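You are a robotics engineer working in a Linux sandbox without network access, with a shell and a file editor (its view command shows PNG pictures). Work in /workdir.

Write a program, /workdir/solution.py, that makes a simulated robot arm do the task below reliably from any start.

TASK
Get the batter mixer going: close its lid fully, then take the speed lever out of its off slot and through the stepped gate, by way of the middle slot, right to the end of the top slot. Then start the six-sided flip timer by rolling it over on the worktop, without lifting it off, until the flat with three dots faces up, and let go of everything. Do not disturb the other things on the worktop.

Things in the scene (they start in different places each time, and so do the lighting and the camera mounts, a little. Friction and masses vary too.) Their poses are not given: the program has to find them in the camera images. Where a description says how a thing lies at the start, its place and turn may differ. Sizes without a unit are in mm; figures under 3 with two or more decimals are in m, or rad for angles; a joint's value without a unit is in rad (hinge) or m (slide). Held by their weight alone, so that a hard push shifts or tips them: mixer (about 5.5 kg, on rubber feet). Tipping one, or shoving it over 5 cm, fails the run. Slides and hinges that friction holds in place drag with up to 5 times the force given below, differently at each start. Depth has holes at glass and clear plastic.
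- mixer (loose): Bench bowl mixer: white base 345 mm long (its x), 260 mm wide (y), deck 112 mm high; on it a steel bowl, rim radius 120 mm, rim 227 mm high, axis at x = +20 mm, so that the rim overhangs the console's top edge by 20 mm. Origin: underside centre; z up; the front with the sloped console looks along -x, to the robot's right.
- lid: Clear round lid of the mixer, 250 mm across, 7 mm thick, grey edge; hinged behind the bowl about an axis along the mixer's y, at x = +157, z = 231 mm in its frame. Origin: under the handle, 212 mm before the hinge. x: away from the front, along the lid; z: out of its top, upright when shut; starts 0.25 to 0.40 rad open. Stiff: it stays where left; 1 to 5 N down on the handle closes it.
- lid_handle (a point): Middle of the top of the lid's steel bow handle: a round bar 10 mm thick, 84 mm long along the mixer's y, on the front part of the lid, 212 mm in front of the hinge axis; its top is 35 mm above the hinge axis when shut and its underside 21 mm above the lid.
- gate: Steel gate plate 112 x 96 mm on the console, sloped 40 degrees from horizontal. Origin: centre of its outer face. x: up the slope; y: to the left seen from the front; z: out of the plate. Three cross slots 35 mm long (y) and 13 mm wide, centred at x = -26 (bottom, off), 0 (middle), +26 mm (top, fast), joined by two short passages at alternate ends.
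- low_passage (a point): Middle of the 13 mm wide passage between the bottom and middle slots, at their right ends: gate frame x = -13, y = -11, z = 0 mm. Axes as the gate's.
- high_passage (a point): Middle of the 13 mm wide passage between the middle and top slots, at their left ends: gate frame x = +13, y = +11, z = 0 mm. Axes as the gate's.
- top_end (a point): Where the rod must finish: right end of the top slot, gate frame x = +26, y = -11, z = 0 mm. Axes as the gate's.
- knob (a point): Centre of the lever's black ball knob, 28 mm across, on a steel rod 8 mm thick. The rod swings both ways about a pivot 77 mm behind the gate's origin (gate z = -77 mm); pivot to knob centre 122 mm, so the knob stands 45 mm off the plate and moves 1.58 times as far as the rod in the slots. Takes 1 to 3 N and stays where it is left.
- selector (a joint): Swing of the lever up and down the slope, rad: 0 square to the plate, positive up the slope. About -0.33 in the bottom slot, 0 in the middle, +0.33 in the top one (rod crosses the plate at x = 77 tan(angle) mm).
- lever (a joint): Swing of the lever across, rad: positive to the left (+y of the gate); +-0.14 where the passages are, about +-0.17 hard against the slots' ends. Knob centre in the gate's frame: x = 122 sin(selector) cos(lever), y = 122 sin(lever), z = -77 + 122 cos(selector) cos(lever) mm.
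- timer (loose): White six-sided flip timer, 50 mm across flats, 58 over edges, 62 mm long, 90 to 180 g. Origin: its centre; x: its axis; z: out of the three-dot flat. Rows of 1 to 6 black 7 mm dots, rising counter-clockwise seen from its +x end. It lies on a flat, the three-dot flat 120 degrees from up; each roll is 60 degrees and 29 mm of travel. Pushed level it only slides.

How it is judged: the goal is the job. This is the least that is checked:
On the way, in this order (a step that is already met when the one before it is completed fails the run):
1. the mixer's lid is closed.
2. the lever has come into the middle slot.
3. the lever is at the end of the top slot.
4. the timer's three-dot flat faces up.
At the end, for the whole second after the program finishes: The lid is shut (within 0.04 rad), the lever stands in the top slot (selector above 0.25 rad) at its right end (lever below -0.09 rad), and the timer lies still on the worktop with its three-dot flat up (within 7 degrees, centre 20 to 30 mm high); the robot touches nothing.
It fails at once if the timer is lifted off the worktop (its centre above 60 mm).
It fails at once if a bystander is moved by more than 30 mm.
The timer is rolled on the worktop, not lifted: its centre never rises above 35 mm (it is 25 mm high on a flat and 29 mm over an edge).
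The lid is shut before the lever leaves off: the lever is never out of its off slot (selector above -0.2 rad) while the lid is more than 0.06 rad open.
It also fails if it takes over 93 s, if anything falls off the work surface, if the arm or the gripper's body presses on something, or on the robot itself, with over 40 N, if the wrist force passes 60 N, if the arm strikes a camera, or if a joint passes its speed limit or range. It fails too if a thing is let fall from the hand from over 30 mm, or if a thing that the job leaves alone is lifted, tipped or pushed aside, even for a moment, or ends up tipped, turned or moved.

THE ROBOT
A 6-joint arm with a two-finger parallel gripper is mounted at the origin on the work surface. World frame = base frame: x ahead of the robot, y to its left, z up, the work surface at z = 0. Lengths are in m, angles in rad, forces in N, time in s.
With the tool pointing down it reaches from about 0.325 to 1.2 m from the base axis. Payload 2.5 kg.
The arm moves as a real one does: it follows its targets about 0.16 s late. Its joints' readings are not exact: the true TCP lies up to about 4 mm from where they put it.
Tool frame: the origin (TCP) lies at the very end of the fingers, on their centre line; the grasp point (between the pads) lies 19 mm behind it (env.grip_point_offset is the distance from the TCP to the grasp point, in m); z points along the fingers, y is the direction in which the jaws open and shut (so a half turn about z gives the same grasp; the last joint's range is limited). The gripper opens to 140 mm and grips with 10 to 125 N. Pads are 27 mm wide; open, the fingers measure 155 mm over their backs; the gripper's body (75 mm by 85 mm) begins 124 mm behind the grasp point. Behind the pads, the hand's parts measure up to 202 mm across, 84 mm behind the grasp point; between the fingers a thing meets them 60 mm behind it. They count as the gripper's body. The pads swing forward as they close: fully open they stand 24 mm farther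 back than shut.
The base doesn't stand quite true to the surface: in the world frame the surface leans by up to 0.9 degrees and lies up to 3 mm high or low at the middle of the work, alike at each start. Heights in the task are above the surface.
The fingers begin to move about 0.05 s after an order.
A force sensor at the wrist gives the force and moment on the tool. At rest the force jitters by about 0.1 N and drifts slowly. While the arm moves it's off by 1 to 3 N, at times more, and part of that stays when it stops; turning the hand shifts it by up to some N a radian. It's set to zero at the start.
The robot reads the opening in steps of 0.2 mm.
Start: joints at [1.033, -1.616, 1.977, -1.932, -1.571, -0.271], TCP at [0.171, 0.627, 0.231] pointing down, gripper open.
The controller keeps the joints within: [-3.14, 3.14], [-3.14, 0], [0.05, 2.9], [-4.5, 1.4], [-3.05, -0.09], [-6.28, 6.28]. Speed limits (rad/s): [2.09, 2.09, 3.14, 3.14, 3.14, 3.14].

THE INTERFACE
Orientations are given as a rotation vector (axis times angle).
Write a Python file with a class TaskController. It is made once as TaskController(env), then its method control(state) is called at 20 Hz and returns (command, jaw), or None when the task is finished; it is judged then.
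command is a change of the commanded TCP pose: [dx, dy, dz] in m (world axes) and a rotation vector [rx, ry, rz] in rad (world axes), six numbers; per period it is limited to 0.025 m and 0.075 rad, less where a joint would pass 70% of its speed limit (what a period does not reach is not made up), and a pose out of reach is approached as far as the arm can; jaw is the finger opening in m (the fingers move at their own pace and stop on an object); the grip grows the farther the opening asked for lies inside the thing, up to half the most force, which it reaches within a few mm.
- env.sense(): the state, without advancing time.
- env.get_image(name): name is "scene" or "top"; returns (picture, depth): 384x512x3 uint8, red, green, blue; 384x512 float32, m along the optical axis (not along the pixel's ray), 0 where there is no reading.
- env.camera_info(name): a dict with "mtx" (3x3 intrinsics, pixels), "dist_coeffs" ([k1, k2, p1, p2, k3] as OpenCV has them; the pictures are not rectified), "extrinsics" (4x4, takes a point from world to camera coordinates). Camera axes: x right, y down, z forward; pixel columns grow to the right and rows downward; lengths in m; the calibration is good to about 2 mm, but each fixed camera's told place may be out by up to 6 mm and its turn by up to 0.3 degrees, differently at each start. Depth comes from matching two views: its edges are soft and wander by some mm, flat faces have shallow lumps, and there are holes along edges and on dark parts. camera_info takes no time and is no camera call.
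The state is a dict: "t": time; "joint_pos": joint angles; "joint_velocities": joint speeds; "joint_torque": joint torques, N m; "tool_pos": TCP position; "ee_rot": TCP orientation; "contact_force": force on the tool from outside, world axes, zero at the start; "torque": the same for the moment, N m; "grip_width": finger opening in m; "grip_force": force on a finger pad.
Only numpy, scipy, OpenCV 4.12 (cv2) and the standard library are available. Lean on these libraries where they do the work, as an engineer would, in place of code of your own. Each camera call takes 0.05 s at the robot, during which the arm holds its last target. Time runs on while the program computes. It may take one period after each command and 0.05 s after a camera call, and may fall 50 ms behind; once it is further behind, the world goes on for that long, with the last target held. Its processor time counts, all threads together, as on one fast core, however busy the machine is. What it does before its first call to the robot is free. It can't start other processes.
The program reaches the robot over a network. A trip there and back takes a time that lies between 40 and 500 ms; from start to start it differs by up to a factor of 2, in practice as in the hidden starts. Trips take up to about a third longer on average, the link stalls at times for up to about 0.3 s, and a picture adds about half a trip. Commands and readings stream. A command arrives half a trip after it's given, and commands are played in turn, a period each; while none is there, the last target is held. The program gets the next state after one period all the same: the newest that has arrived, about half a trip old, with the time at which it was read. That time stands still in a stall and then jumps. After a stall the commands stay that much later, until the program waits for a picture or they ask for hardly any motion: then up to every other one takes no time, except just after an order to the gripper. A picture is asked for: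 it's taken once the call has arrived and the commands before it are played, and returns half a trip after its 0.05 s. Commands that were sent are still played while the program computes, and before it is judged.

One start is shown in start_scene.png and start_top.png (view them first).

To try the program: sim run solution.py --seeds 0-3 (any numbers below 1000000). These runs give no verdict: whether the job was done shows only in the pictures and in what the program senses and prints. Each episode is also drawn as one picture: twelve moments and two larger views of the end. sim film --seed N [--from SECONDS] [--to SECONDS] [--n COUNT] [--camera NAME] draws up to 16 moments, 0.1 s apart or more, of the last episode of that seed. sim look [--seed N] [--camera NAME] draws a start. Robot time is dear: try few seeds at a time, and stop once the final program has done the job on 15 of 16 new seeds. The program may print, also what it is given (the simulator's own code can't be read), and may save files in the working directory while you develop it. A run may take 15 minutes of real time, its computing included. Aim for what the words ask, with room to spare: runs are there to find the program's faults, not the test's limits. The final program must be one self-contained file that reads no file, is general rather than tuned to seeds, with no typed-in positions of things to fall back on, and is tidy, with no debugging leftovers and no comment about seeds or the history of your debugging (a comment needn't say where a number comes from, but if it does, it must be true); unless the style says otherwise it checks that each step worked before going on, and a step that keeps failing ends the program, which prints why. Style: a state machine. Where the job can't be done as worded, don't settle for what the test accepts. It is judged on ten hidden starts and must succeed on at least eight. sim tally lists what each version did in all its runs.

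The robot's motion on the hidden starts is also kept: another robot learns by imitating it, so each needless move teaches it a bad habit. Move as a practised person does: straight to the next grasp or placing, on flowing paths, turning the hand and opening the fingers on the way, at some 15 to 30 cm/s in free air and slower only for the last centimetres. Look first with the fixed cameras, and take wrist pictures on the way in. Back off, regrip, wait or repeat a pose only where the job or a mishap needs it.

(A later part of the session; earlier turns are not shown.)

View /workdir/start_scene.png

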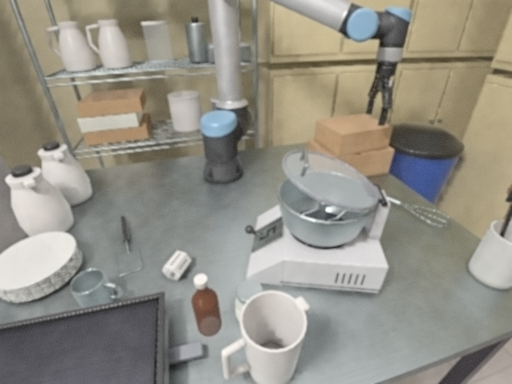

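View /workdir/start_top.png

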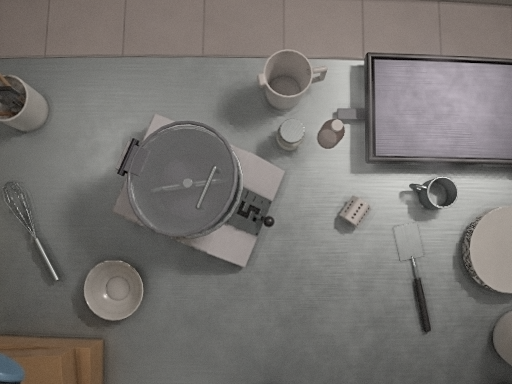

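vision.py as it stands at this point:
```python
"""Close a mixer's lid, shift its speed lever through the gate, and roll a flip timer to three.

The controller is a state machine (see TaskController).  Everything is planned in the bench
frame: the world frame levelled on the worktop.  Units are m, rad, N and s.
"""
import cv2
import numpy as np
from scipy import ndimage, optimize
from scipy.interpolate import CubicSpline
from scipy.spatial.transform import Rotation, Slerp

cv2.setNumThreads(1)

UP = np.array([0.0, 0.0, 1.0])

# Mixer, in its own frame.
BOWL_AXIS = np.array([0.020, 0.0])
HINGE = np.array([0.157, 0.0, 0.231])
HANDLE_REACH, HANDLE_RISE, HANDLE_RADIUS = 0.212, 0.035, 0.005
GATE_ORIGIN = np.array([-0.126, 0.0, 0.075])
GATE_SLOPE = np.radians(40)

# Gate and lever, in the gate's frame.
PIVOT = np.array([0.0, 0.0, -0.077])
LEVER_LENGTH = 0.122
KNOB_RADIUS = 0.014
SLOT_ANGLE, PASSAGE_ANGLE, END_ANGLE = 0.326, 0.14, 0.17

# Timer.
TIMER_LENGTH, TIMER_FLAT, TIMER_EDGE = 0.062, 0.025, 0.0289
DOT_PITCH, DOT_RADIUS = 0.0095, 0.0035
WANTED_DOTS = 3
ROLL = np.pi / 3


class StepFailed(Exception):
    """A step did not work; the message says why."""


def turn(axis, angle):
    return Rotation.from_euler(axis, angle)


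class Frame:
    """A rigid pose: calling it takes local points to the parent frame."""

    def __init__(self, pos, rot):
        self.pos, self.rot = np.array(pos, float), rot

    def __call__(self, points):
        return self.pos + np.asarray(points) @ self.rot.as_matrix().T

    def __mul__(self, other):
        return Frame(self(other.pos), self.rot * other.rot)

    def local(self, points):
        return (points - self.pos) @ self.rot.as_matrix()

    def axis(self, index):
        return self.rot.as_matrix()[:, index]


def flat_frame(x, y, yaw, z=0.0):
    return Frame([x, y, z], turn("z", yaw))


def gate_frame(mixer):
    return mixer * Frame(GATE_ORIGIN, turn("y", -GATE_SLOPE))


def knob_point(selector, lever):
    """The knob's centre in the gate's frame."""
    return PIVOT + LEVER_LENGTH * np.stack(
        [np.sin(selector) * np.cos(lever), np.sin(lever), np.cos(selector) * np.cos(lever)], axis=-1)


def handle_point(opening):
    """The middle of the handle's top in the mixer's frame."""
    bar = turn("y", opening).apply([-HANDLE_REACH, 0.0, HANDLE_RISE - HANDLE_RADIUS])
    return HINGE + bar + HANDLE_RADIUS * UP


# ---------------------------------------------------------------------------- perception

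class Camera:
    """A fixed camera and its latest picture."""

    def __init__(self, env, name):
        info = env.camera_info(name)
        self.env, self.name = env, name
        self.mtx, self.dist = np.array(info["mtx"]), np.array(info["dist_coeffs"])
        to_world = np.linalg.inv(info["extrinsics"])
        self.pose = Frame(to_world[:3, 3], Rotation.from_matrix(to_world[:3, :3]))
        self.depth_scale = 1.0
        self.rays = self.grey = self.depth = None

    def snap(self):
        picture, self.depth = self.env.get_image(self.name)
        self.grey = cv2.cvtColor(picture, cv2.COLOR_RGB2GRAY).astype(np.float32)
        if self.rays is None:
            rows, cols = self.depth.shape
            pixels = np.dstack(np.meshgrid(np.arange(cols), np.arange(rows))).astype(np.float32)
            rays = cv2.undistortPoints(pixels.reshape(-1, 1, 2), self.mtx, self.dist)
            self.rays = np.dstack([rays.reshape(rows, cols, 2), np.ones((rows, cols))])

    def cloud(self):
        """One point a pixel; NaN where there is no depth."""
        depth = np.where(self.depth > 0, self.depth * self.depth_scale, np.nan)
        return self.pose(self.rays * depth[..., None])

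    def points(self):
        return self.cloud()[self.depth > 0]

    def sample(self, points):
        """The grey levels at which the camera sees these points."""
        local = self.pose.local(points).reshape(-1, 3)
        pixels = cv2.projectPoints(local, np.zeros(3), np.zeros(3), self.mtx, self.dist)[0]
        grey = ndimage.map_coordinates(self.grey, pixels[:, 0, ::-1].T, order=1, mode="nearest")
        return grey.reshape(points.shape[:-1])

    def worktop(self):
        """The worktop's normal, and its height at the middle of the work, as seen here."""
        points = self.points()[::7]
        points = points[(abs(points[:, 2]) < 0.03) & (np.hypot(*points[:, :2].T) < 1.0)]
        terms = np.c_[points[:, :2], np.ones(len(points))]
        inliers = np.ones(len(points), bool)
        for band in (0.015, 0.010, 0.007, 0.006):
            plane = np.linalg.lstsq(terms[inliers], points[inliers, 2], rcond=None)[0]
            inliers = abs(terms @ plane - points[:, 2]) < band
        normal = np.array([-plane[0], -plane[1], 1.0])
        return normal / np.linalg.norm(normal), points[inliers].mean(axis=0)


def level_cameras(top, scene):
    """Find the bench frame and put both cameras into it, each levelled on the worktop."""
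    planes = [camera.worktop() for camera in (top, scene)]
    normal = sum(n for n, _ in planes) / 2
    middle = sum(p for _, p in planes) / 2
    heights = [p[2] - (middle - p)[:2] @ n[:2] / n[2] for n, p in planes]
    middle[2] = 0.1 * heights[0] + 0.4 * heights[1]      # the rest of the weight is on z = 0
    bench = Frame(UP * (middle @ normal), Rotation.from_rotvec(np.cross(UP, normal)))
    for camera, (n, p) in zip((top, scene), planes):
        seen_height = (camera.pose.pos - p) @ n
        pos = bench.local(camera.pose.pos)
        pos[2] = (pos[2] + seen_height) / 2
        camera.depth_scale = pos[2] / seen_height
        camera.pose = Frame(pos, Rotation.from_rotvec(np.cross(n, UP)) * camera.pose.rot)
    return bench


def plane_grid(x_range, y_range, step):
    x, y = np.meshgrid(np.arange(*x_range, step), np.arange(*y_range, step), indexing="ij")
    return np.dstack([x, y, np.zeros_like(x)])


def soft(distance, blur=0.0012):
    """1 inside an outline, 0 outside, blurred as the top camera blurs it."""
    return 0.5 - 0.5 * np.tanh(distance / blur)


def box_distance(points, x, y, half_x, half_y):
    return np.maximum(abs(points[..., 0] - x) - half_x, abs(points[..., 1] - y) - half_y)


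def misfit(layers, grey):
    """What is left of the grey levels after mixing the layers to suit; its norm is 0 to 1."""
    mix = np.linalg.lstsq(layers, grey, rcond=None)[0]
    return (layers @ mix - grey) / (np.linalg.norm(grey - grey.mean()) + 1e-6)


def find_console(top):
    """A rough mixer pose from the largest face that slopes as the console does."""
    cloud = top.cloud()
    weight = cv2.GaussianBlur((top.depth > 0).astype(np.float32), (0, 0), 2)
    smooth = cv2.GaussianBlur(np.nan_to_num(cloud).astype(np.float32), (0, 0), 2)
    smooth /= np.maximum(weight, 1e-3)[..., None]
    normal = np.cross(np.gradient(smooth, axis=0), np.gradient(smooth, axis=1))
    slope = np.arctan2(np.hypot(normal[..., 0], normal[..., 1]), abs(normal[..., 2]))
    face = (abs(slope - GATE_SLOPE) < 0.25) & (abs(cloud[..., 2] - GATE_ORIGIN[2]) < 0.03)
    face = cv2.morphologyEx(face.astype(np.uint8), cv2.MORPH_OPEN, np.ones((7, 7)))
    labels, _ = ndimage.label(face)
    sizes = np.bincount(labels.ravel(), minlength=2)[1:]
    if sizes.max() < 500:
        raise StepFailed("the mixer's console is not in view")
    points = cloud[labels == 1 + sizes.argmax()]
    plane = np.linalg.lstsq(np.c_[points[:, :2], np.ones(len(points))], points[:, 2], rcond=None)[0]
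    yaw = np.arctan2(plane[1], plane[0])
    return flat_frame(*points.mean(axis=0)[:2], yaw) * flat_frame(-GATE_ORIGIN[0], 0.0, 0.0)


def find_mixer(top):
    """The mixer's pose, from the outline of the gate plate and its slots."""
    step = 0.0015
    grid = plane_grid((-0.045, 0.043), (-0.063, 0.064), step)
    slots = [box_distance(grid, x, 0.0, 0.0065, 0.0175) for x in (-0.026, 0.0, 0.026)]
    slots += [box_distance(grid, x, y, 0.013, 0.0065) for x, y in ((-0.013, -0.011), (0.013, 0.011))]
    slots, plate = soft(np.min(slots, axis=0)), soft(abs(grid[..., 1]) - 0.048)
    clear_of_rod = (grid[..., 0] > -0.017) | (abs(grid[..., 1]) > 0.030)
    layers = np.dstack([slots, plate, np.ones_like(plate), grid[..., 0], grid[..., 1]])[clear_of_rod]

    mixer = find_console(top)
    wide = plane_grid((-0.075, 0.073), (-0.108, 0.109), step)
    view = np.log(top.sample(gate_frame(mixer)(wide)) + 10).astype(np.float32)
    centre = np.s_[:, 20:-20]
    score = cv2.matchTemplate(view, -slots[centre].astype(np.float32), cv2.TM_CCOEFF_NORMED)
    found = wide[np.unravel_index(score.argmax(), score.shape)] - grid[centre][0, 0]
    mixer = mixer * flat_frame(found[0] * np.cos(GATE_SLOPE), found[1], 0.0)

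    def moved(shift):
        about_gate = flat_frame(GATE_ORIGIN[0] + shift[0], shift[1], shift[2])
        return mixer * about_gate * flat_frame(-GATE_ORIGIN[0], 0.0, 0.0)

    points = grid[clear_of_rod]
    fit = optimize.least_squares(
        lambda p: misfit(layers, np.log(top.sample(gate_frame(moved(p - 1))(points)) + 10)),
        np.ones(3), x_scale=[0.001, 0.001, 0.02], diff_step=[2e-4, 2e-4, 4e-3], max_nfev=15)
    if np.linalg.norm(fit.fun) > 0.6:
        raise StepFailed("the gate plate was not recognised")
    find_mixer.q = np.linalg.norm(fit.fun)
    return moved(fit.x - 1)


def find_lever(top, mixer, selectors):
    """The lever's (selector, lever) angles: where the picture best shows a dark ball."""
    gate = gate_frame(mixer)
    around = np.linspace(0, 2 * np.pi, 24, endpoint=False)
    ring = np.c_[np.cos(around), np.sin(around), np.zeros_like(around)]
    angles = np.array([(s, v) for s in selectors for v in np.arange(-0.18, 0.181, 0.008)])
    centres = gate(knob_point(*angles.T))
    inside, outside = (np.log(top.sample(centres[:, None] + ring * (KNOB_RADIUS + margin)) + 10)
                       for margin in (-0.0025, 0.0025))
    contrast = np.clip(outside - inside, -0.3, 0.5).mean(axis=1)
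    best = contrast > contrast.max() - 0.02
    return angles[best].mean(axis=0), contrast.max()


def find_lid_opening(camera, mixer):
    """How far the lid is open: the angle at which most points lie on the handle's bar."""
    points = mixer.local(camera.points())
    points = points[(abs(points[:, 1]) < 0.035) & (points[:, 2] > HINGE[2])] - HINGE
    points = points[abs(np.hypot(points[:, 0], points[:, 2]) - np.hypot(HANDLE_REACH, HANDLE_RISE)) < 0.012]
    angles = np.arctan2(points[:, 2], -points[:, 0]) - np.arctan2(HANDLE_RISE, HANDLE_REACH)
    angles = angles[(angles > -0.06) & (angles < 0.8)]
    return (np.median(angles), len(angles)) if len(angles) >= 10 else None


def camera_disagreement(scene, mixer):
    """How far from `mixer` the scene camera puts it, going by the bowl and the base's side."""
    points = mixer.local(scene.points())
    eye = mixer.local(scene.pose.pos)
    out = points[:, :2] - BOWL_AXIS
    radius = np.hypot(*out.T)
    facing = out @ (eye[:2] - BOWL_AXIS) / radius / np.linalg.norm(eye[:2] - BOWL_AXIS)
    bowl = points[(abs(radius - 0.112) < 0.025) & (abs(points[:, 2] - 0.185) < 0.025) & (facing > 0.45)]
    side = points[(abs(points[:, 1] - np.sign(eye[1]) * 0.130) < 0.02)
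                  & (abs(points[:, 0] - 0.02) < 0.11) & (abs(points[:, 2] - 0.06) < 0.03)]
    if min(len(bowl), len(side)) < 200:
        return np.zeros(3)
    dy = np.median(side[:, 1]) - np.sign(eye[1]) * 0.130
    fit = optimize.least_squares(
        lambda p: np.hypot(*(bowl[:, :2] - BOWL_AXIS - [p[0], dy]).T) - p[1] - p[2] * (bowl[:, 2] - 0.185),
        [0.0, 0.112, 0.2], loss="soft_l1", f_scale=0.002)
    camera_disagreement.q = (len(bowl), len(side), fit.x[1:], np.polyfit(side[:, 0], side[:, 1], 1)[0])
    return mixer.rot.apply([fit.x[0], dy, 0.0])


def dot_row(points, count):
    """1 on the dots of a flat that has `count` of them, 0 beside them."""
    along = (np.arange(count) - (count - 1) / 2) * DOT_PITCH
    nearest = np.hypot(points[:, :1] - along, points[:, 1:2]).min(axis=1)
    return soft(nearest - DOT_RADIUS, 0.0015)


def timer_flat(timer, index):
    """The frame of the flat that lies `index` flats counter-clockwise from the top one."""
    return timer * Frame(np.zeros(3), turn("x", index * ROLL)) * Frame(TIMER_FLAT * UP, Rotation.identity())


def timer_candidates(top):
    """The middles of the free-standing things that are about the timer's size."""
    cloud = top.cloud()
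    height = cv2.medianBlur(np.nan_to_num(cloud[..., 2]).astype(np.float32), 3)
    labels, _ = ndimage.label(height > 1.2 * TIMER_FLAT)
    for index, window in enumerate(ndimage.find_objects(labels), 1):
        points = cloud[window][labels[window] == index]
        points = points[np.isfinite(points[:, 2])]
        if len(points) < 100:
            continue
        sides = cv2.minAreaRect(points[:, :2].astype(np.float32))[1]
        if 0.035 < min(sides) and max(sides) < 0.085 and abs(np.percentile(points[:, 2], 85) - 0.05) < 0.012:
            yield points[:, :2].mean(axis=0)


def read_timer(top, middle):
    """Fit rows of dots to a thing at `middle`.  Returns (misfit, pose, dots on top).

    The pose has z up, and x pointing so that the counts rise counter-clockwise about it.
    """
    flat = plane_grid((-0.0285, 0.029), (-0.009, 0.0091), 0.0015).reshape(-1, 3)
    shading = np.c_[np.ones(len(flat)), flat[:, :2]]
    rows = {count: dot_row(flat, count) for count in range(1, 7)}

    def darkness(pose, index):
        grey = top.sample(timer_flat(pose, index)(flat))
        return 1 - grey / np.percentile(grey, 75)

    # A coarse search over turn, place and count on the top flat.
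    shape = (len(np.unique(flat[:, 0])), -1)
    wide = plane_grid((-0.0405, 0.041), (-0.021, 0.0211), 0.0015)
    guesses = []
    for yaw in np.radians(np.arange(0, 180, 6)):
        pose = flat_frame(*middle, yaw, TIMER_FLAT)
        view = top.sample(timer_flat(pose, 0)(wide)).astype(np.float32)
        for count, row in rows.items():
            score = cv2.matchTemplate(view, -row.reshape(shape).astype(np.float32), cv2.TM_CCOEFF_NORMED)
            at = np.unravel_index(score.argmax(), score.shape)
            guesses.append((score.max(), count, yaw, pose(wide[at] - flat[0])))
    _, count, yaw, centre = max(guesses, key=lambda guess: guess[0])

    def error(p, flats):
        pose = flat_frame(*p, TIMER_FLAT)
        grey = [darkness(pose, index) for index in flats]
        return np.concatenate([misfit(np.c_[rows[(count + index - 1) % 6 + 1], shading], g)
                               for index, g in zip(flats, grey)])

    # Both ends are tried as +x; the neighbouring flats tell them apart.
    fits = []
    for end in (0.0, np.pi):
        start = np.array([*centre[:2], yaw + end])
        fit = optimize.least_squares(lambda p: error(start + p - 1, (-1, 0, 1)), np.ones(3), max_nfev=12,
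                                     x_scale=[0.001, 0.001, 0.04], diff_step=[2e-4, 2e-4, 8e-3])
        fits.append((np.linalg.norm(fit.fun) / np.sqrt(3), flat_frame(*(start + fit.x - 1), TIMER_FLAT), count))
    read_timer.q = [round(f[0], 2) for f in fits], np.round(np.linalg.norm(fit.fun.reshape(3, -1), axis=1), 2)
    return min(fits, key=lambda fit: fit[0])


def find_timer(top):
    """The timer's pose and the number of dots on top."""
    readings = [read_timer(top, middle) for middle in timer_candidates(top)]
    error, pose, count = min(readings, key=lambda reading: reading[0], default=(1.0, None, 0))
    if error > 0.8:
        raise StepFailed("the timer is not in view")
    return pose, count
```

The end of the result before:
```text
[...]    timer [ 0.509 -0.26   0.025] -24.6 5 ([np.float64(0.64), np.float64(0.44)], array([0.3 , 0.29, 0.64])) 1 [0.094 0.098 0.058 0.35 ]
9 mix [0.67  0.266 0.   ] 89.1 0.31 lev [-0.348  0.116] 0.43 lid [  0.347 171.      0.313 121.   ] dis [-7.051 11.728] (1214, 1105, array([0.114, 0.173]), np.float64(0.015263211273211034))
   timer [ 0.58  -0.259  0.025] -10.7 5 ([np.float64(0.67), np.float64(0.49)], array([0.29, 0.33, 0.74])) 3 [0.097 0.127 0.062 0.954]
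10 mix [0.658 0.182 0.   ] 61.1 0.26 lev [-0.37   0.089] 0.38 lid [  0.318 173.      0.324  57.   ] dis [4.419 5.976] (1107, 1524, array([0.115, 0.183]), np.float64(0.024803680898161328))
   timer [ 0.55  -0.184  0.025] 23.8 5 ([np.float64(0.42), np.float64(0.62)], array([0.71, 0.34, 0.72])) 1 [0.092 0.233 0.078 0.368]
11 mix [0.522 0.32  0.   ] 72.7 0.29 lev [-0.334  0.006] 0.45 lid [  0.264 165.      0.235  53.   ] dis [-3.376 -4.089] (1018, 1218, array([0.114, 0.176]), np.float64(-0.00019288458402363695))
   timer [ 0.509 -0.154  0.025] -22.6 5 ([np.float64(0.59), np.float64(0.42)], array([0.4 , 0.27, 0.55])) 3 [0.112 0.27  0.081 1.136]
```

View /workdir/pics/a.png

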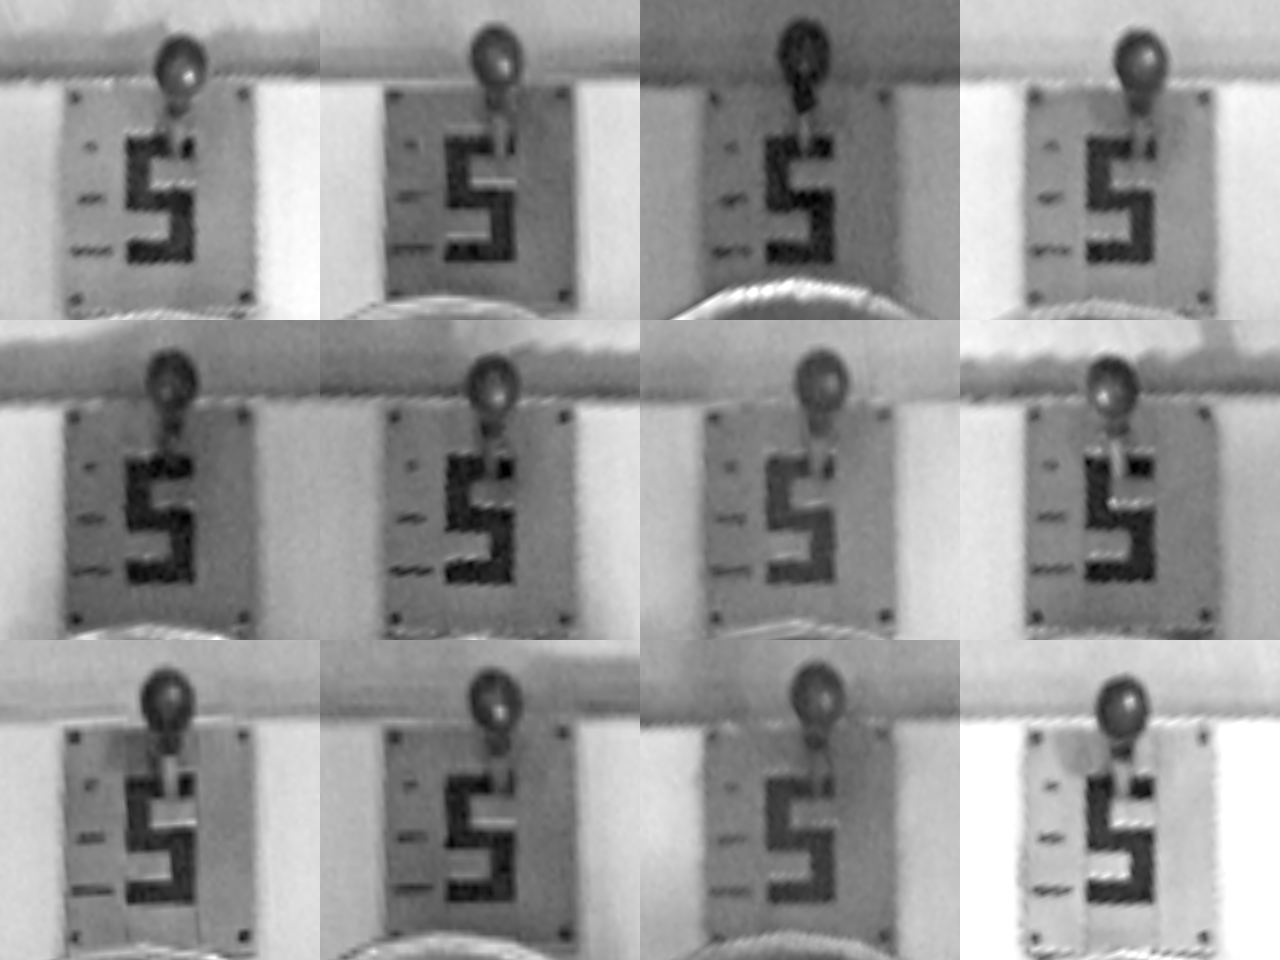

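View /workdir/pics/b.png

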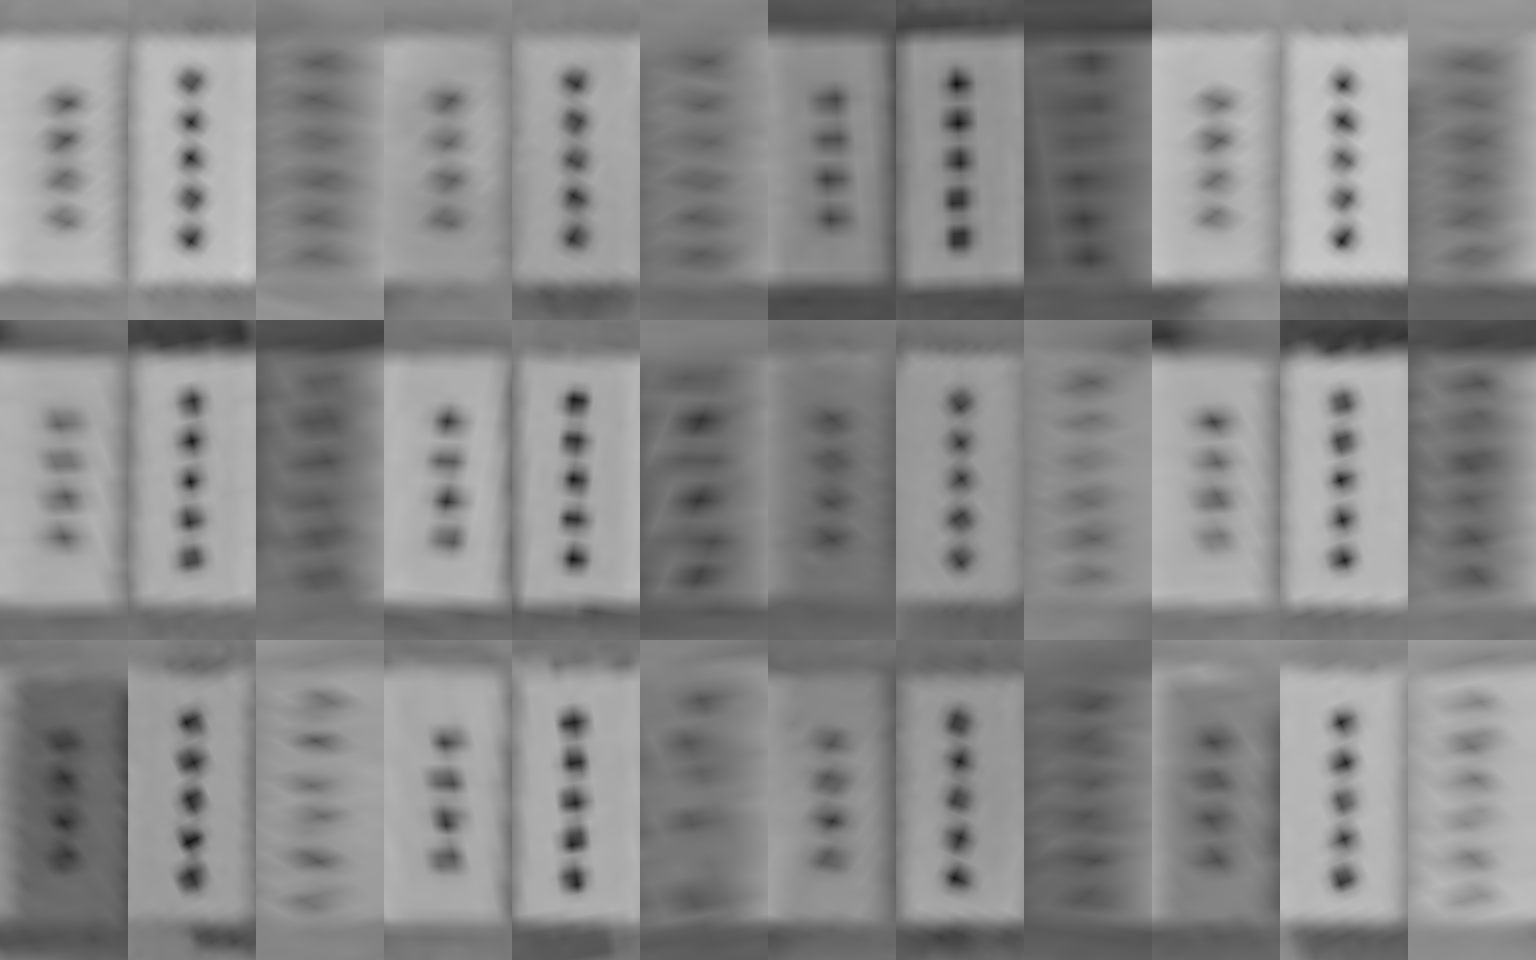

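```bash
cd /workdir; sed -i 's/DOT_PITCH, DOT_RADIUS = 0.0095/DOT_PITCH, DOT_RADIUS = 0.0098/' vision.py; cat > exp1_body.py <<'E'

PERIOD=0.05
import pickle
def hand(base, lean):
    "tool orientation: z down, y along base y, wrist leaning toward base -x"
    return base.rot*turn("y",-lean)*turn("y",np.pi)
def rounded(nodes, radii):
    pts=[nodes[0]]
    u=np.linspace(0,1,25)[:,None]
    for a,b,c,r in zip(nodes,nodes[1:],nodes[2:],radii):
        p=b+(a-b)*min(r/np.linalg.norm((a-b)[:3]),0.5); q=b+(c-b)*min(r/np.linalg.norm((c-b)[:3]),0.5)
        pts+=list((1-u)**2*p+2*u*(1-u)*b+u*u*q)
    return np.array(pts+[nodes[-1]])
class TaskController:
    def __init__(s,env):
        s.env=env; s.g=None; s.log=[]; s.tag=''; s.jaw=0.14; s.info={}
    def control(s,st):
        s.st=st
        if s.g is None: s.g=s.run()
        try: pose=next(s.g)
        except StopIteration:
            pickle.dump((s.log,s.info),open('/workdir/log.pkl','wb')); return None
        s.log.append((s.tag,st,pose.pos,pose.rot.as_rotvec(),s.jaw))
        d=np.r_[s.bench.rot.apply(pose.pos-s.cmd.pos),s.bench.rot.apply((pose.rot*s.cmd.rot.inv()).as_rotvec())]
        s.cmd=pose
        return d,s.jaw
    @property
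    def F(s): return s.st['contact_force']
    def glide(s,poses,v=0.25,radii=(1,1,1,1)):
        poses=[s.cmd]+poses; r0=s.cmd.rot
        P=rounded([np.r_[p.pos,0.3*(p.rot*r0.inv()).as_rotvec()] for p in poses],radii)
        S=np.r_[0,np.cumsum(np.linalg.norm(np.diff(P,axis=0),axis=1)+1e-9)]
        T=max(S[-1]/v*1.5,np.sqrt(S[-1]*6/0.6)); n=int(T/PERIOD)+1
        for u in np.arange(1,n+1)/n:
            q=np.array([np.interp(S[-1]*u*u*(3-2*u),S,c) for c in P.T])
            yield Frame(q[:3],Rotation.from_rotvec(q[3:]/0.3)*r0)
    def wait(s,t):
        for _ in range(int(t/PERIOD)): yield s.cmd
    def creep(s,d,v,fmax,dist,f0):
        for _ in range(int(dist/v/PERIOD)):
            if -(s.F-f0)@d>fmax: break
            yield Frame(s.cmd.pos+d*v*PERIOD,s.cmd.rot)
    def run(s):
        top=Camera(s.env,'top');sc=Camera(s.env,'scene');top.snap();sc.snap()
        s.bench=b=level_cameras(top,sc)
        m=find_mixer(top); (sel,lev),_=find_lever(top,m,np.arange(-.36,-.29,.008)); a=find_lid_opening(top,m)[0]
        tm,c=find_timer(top); dis=camera_disagreement(sc,m)*0.5
        m.pos+=dis; tm.pos+=dis
        s.info=dict(m=(m.pos,m.rot),tm=(tm.pos,tm.rot),b=(b.pos,b.rot),sel=sel,lev=lev,a=a)
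        s.cmd=Frame(b.local(s.st['tool_pos']),b.rot.inv()*Rotation.from_rotvec(s.st['ee_rot']))
        base=m*flat_frame(0,0,0)
        R=hand(base,0)
        if (R*s.cmd.rot.inv()).magnitude()>np.pi/2: flip=turn('z',np.pi)
        else: flip=turn('z',0)
        print('flip',flip.as_rotvec())
        R=R*flip
        h=m(handle_point(a)); s.jaw=0.045; s.tag='go'
        yield from s.glide([Frame([*s.cmd.pos[:2],h[2]+.06],s.cmd.rot),Frame(h+UP*.06,R),Frame(h+UP*.012,R)])
        yield from s.wait(.5); f0=s.F.copy(); s.tag='lid'
        for x in np.arange(a+.05,0.06,-0.01): yield Frame(m(handle_point(x)),R)
        s.tag='lidcreep'
        f1=s.F.copy()
        yield from s.creep(-UP,0.006,10,0.025,f1)
        s.tag='lidhold'; yield from s.wait(.6)
        g=gate_frame(m); k=g(knob_point(-0.335,lev)); R=hand(m,np.radians(42))*flip; z=R.apply(UP)
        s.tag='go'; s.jaw=0.06
        yield from s.glide([Frame(s.cmd.pos+UP*.03,s.cmd.rot),Frame(m([-.23,0,.28]),R),Frame(k-z*.05,R),Frame(k+z*.017,R)])
        yield from s.wait(.5); f0=s.F.copy(); s.tag='grip'; 
        for j in list(np.arange(.06,.0255,-.002)):
            s.jaw=j; yield s.cmd
        yield from s.wait(1); s.tag='right'
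        yield from s.creep(-g.axis(1),0.012,20,0.05,f0)
        s.tag='righthold'; yield from s.wait(.6)
        s.tag='back'; yield from s.creep(g.axis(1),0.012,25,0.0045,f0)
        off=s.cmd.pos-g(knob_point(-.335,-.14)); print('off',g.rot.inv().apply(off-z*.017))
        def leg(a,b,n):
            for u in np.linspace(0,1,n):
                q=np.array(a)*(1-u)+np.array(b)*u
                if np.linalg.norm(s.F-f0)>35: break
                yield Frame(g(knob_point(*q))+off,R)
        s.tag='up1'; yield from leg((-.335,-.14),(0,-.14),40); yield from s.wait(.4)
        s.tag='left'; yield from leg((0,-.14),(0,.14),40); yield from s.wait(.4)
        s.tag='up2'; yield from leg((0,.14),(.326,.14),40); yield from s.wait(.4)
        s.tag='right2'; yield from leg((.326,.14),(.326,-.12),40)
        s.tag='rightcreep'; yield from s.creep(-g.axis(1),0.008,20,0.015,f0); yield from s.wait(.5)
        s.tag='back'; yield from s.creep(g.axis(1),0.012,25,0.002,f0)
        s.jaw=.06; s.tag='open'; yield from s.wait(.6); s.tag='go'
        tb=tm*flat_frame(0,0,np.pi/2)   # x: toward the 4 flat
        if tb.axis(0)[1]<0: print('unexpected')
        def tp(centre,lean):
            R=hand(tb,lean)*flip; return Frame(centre+R.apply(UP)*.011,R)
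        p=tp(tm.pos,-ROLL/2); s.jaw=.085
        yield from s.glide([Frame(s.cmd.pos-z*.07,R),Frame(tm.pos+UP*.15,hand(tb,0)*flip),Frame(p.pos-p.axis(2)*.05,p.rot),p])
        yield from s.wait(.5); f0=s.F.copy(); s.tag='grip2'
        for j in list(np.arange(.085,.058,-.002)):
            s.jaw=j; yield s.cmd
        yield from s.wait(1); s.tag='down'
        yield from s.creep(-UP,0.003,15,0.006,f0)
        yield from s.wait(.6); s.tag='upp'
        for _ in range(40):
            if (s.F-f0)[2]<5: break
            yield Frame(s.cmd.pos+UP*.00015,s.cmd.rot)
        dz=s.cmd.pos[2]-p.pos[2]; s.tag='roll'
        for u in np.linspace(0,1,80):
            th=u*ROLL
            dz+=np.clip(((s.F-f0)[2]-5)*0.00003,-.0004,.0004)
            cen=tb([-TIMER_EDGE/2-TIMER_EDGE*np.sin(th-ROLL/2),0,TIMER_EDGE*np.cos(th-ROLL/2)-TIMER_FLAT+dz])
            yield tp(cen,th-ROLL/2)
        s.tag='rollhold'; yield from s.wait(.6); s.jaw=.085; s.tag='open2'; yield from s.wait(.6)
        yield from s.glide([Frame(s.cmd.pos-s.cmd.axis(2)*.1,s.cmd.rot)]); yield from s.wait(.5)
        top.snap(); sc.snap(); s.info['end']=(top.grey,top.depth,sc.grey,sc.depth)
        print(find_lever(top,m,np.arange(-.42,.42,.008)),find_lid_opening(top,m),find_lid_opening(sc,m))
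E
cat vision.py exp1_body.py > exp1.py; sim run exp1.py --seeds 0-0; python3 -c "import matplotlib" 
```

```text
seed 0: ran (48.54 s, 0.28 s of it while the program computed)
  peaks (forces smoothed over 0.04 s; joint_speed as a share of its limit): {'wrist_N': 37.21, 'joint_speed': 0.41}
  printed:
    flip [0.         0.         3.14159265]
    off [-0.00024189 -0.01801564  0.00069486]
    (array([ 0.14888889, -0.15866667]), np.float32(0.29512444)) (np.float64(-0.004027931857507452), 166) (np.float64(-0.004499179516129409), 49)
seed 0 drawn, picture: /workdir/pics/film_13_0.png
1 run
Traceback (most recent call last):
  File "<string>", line 1, in <module>
    import matplotlib
ModuleNotFoundError: No module named 'matplotlib'
```

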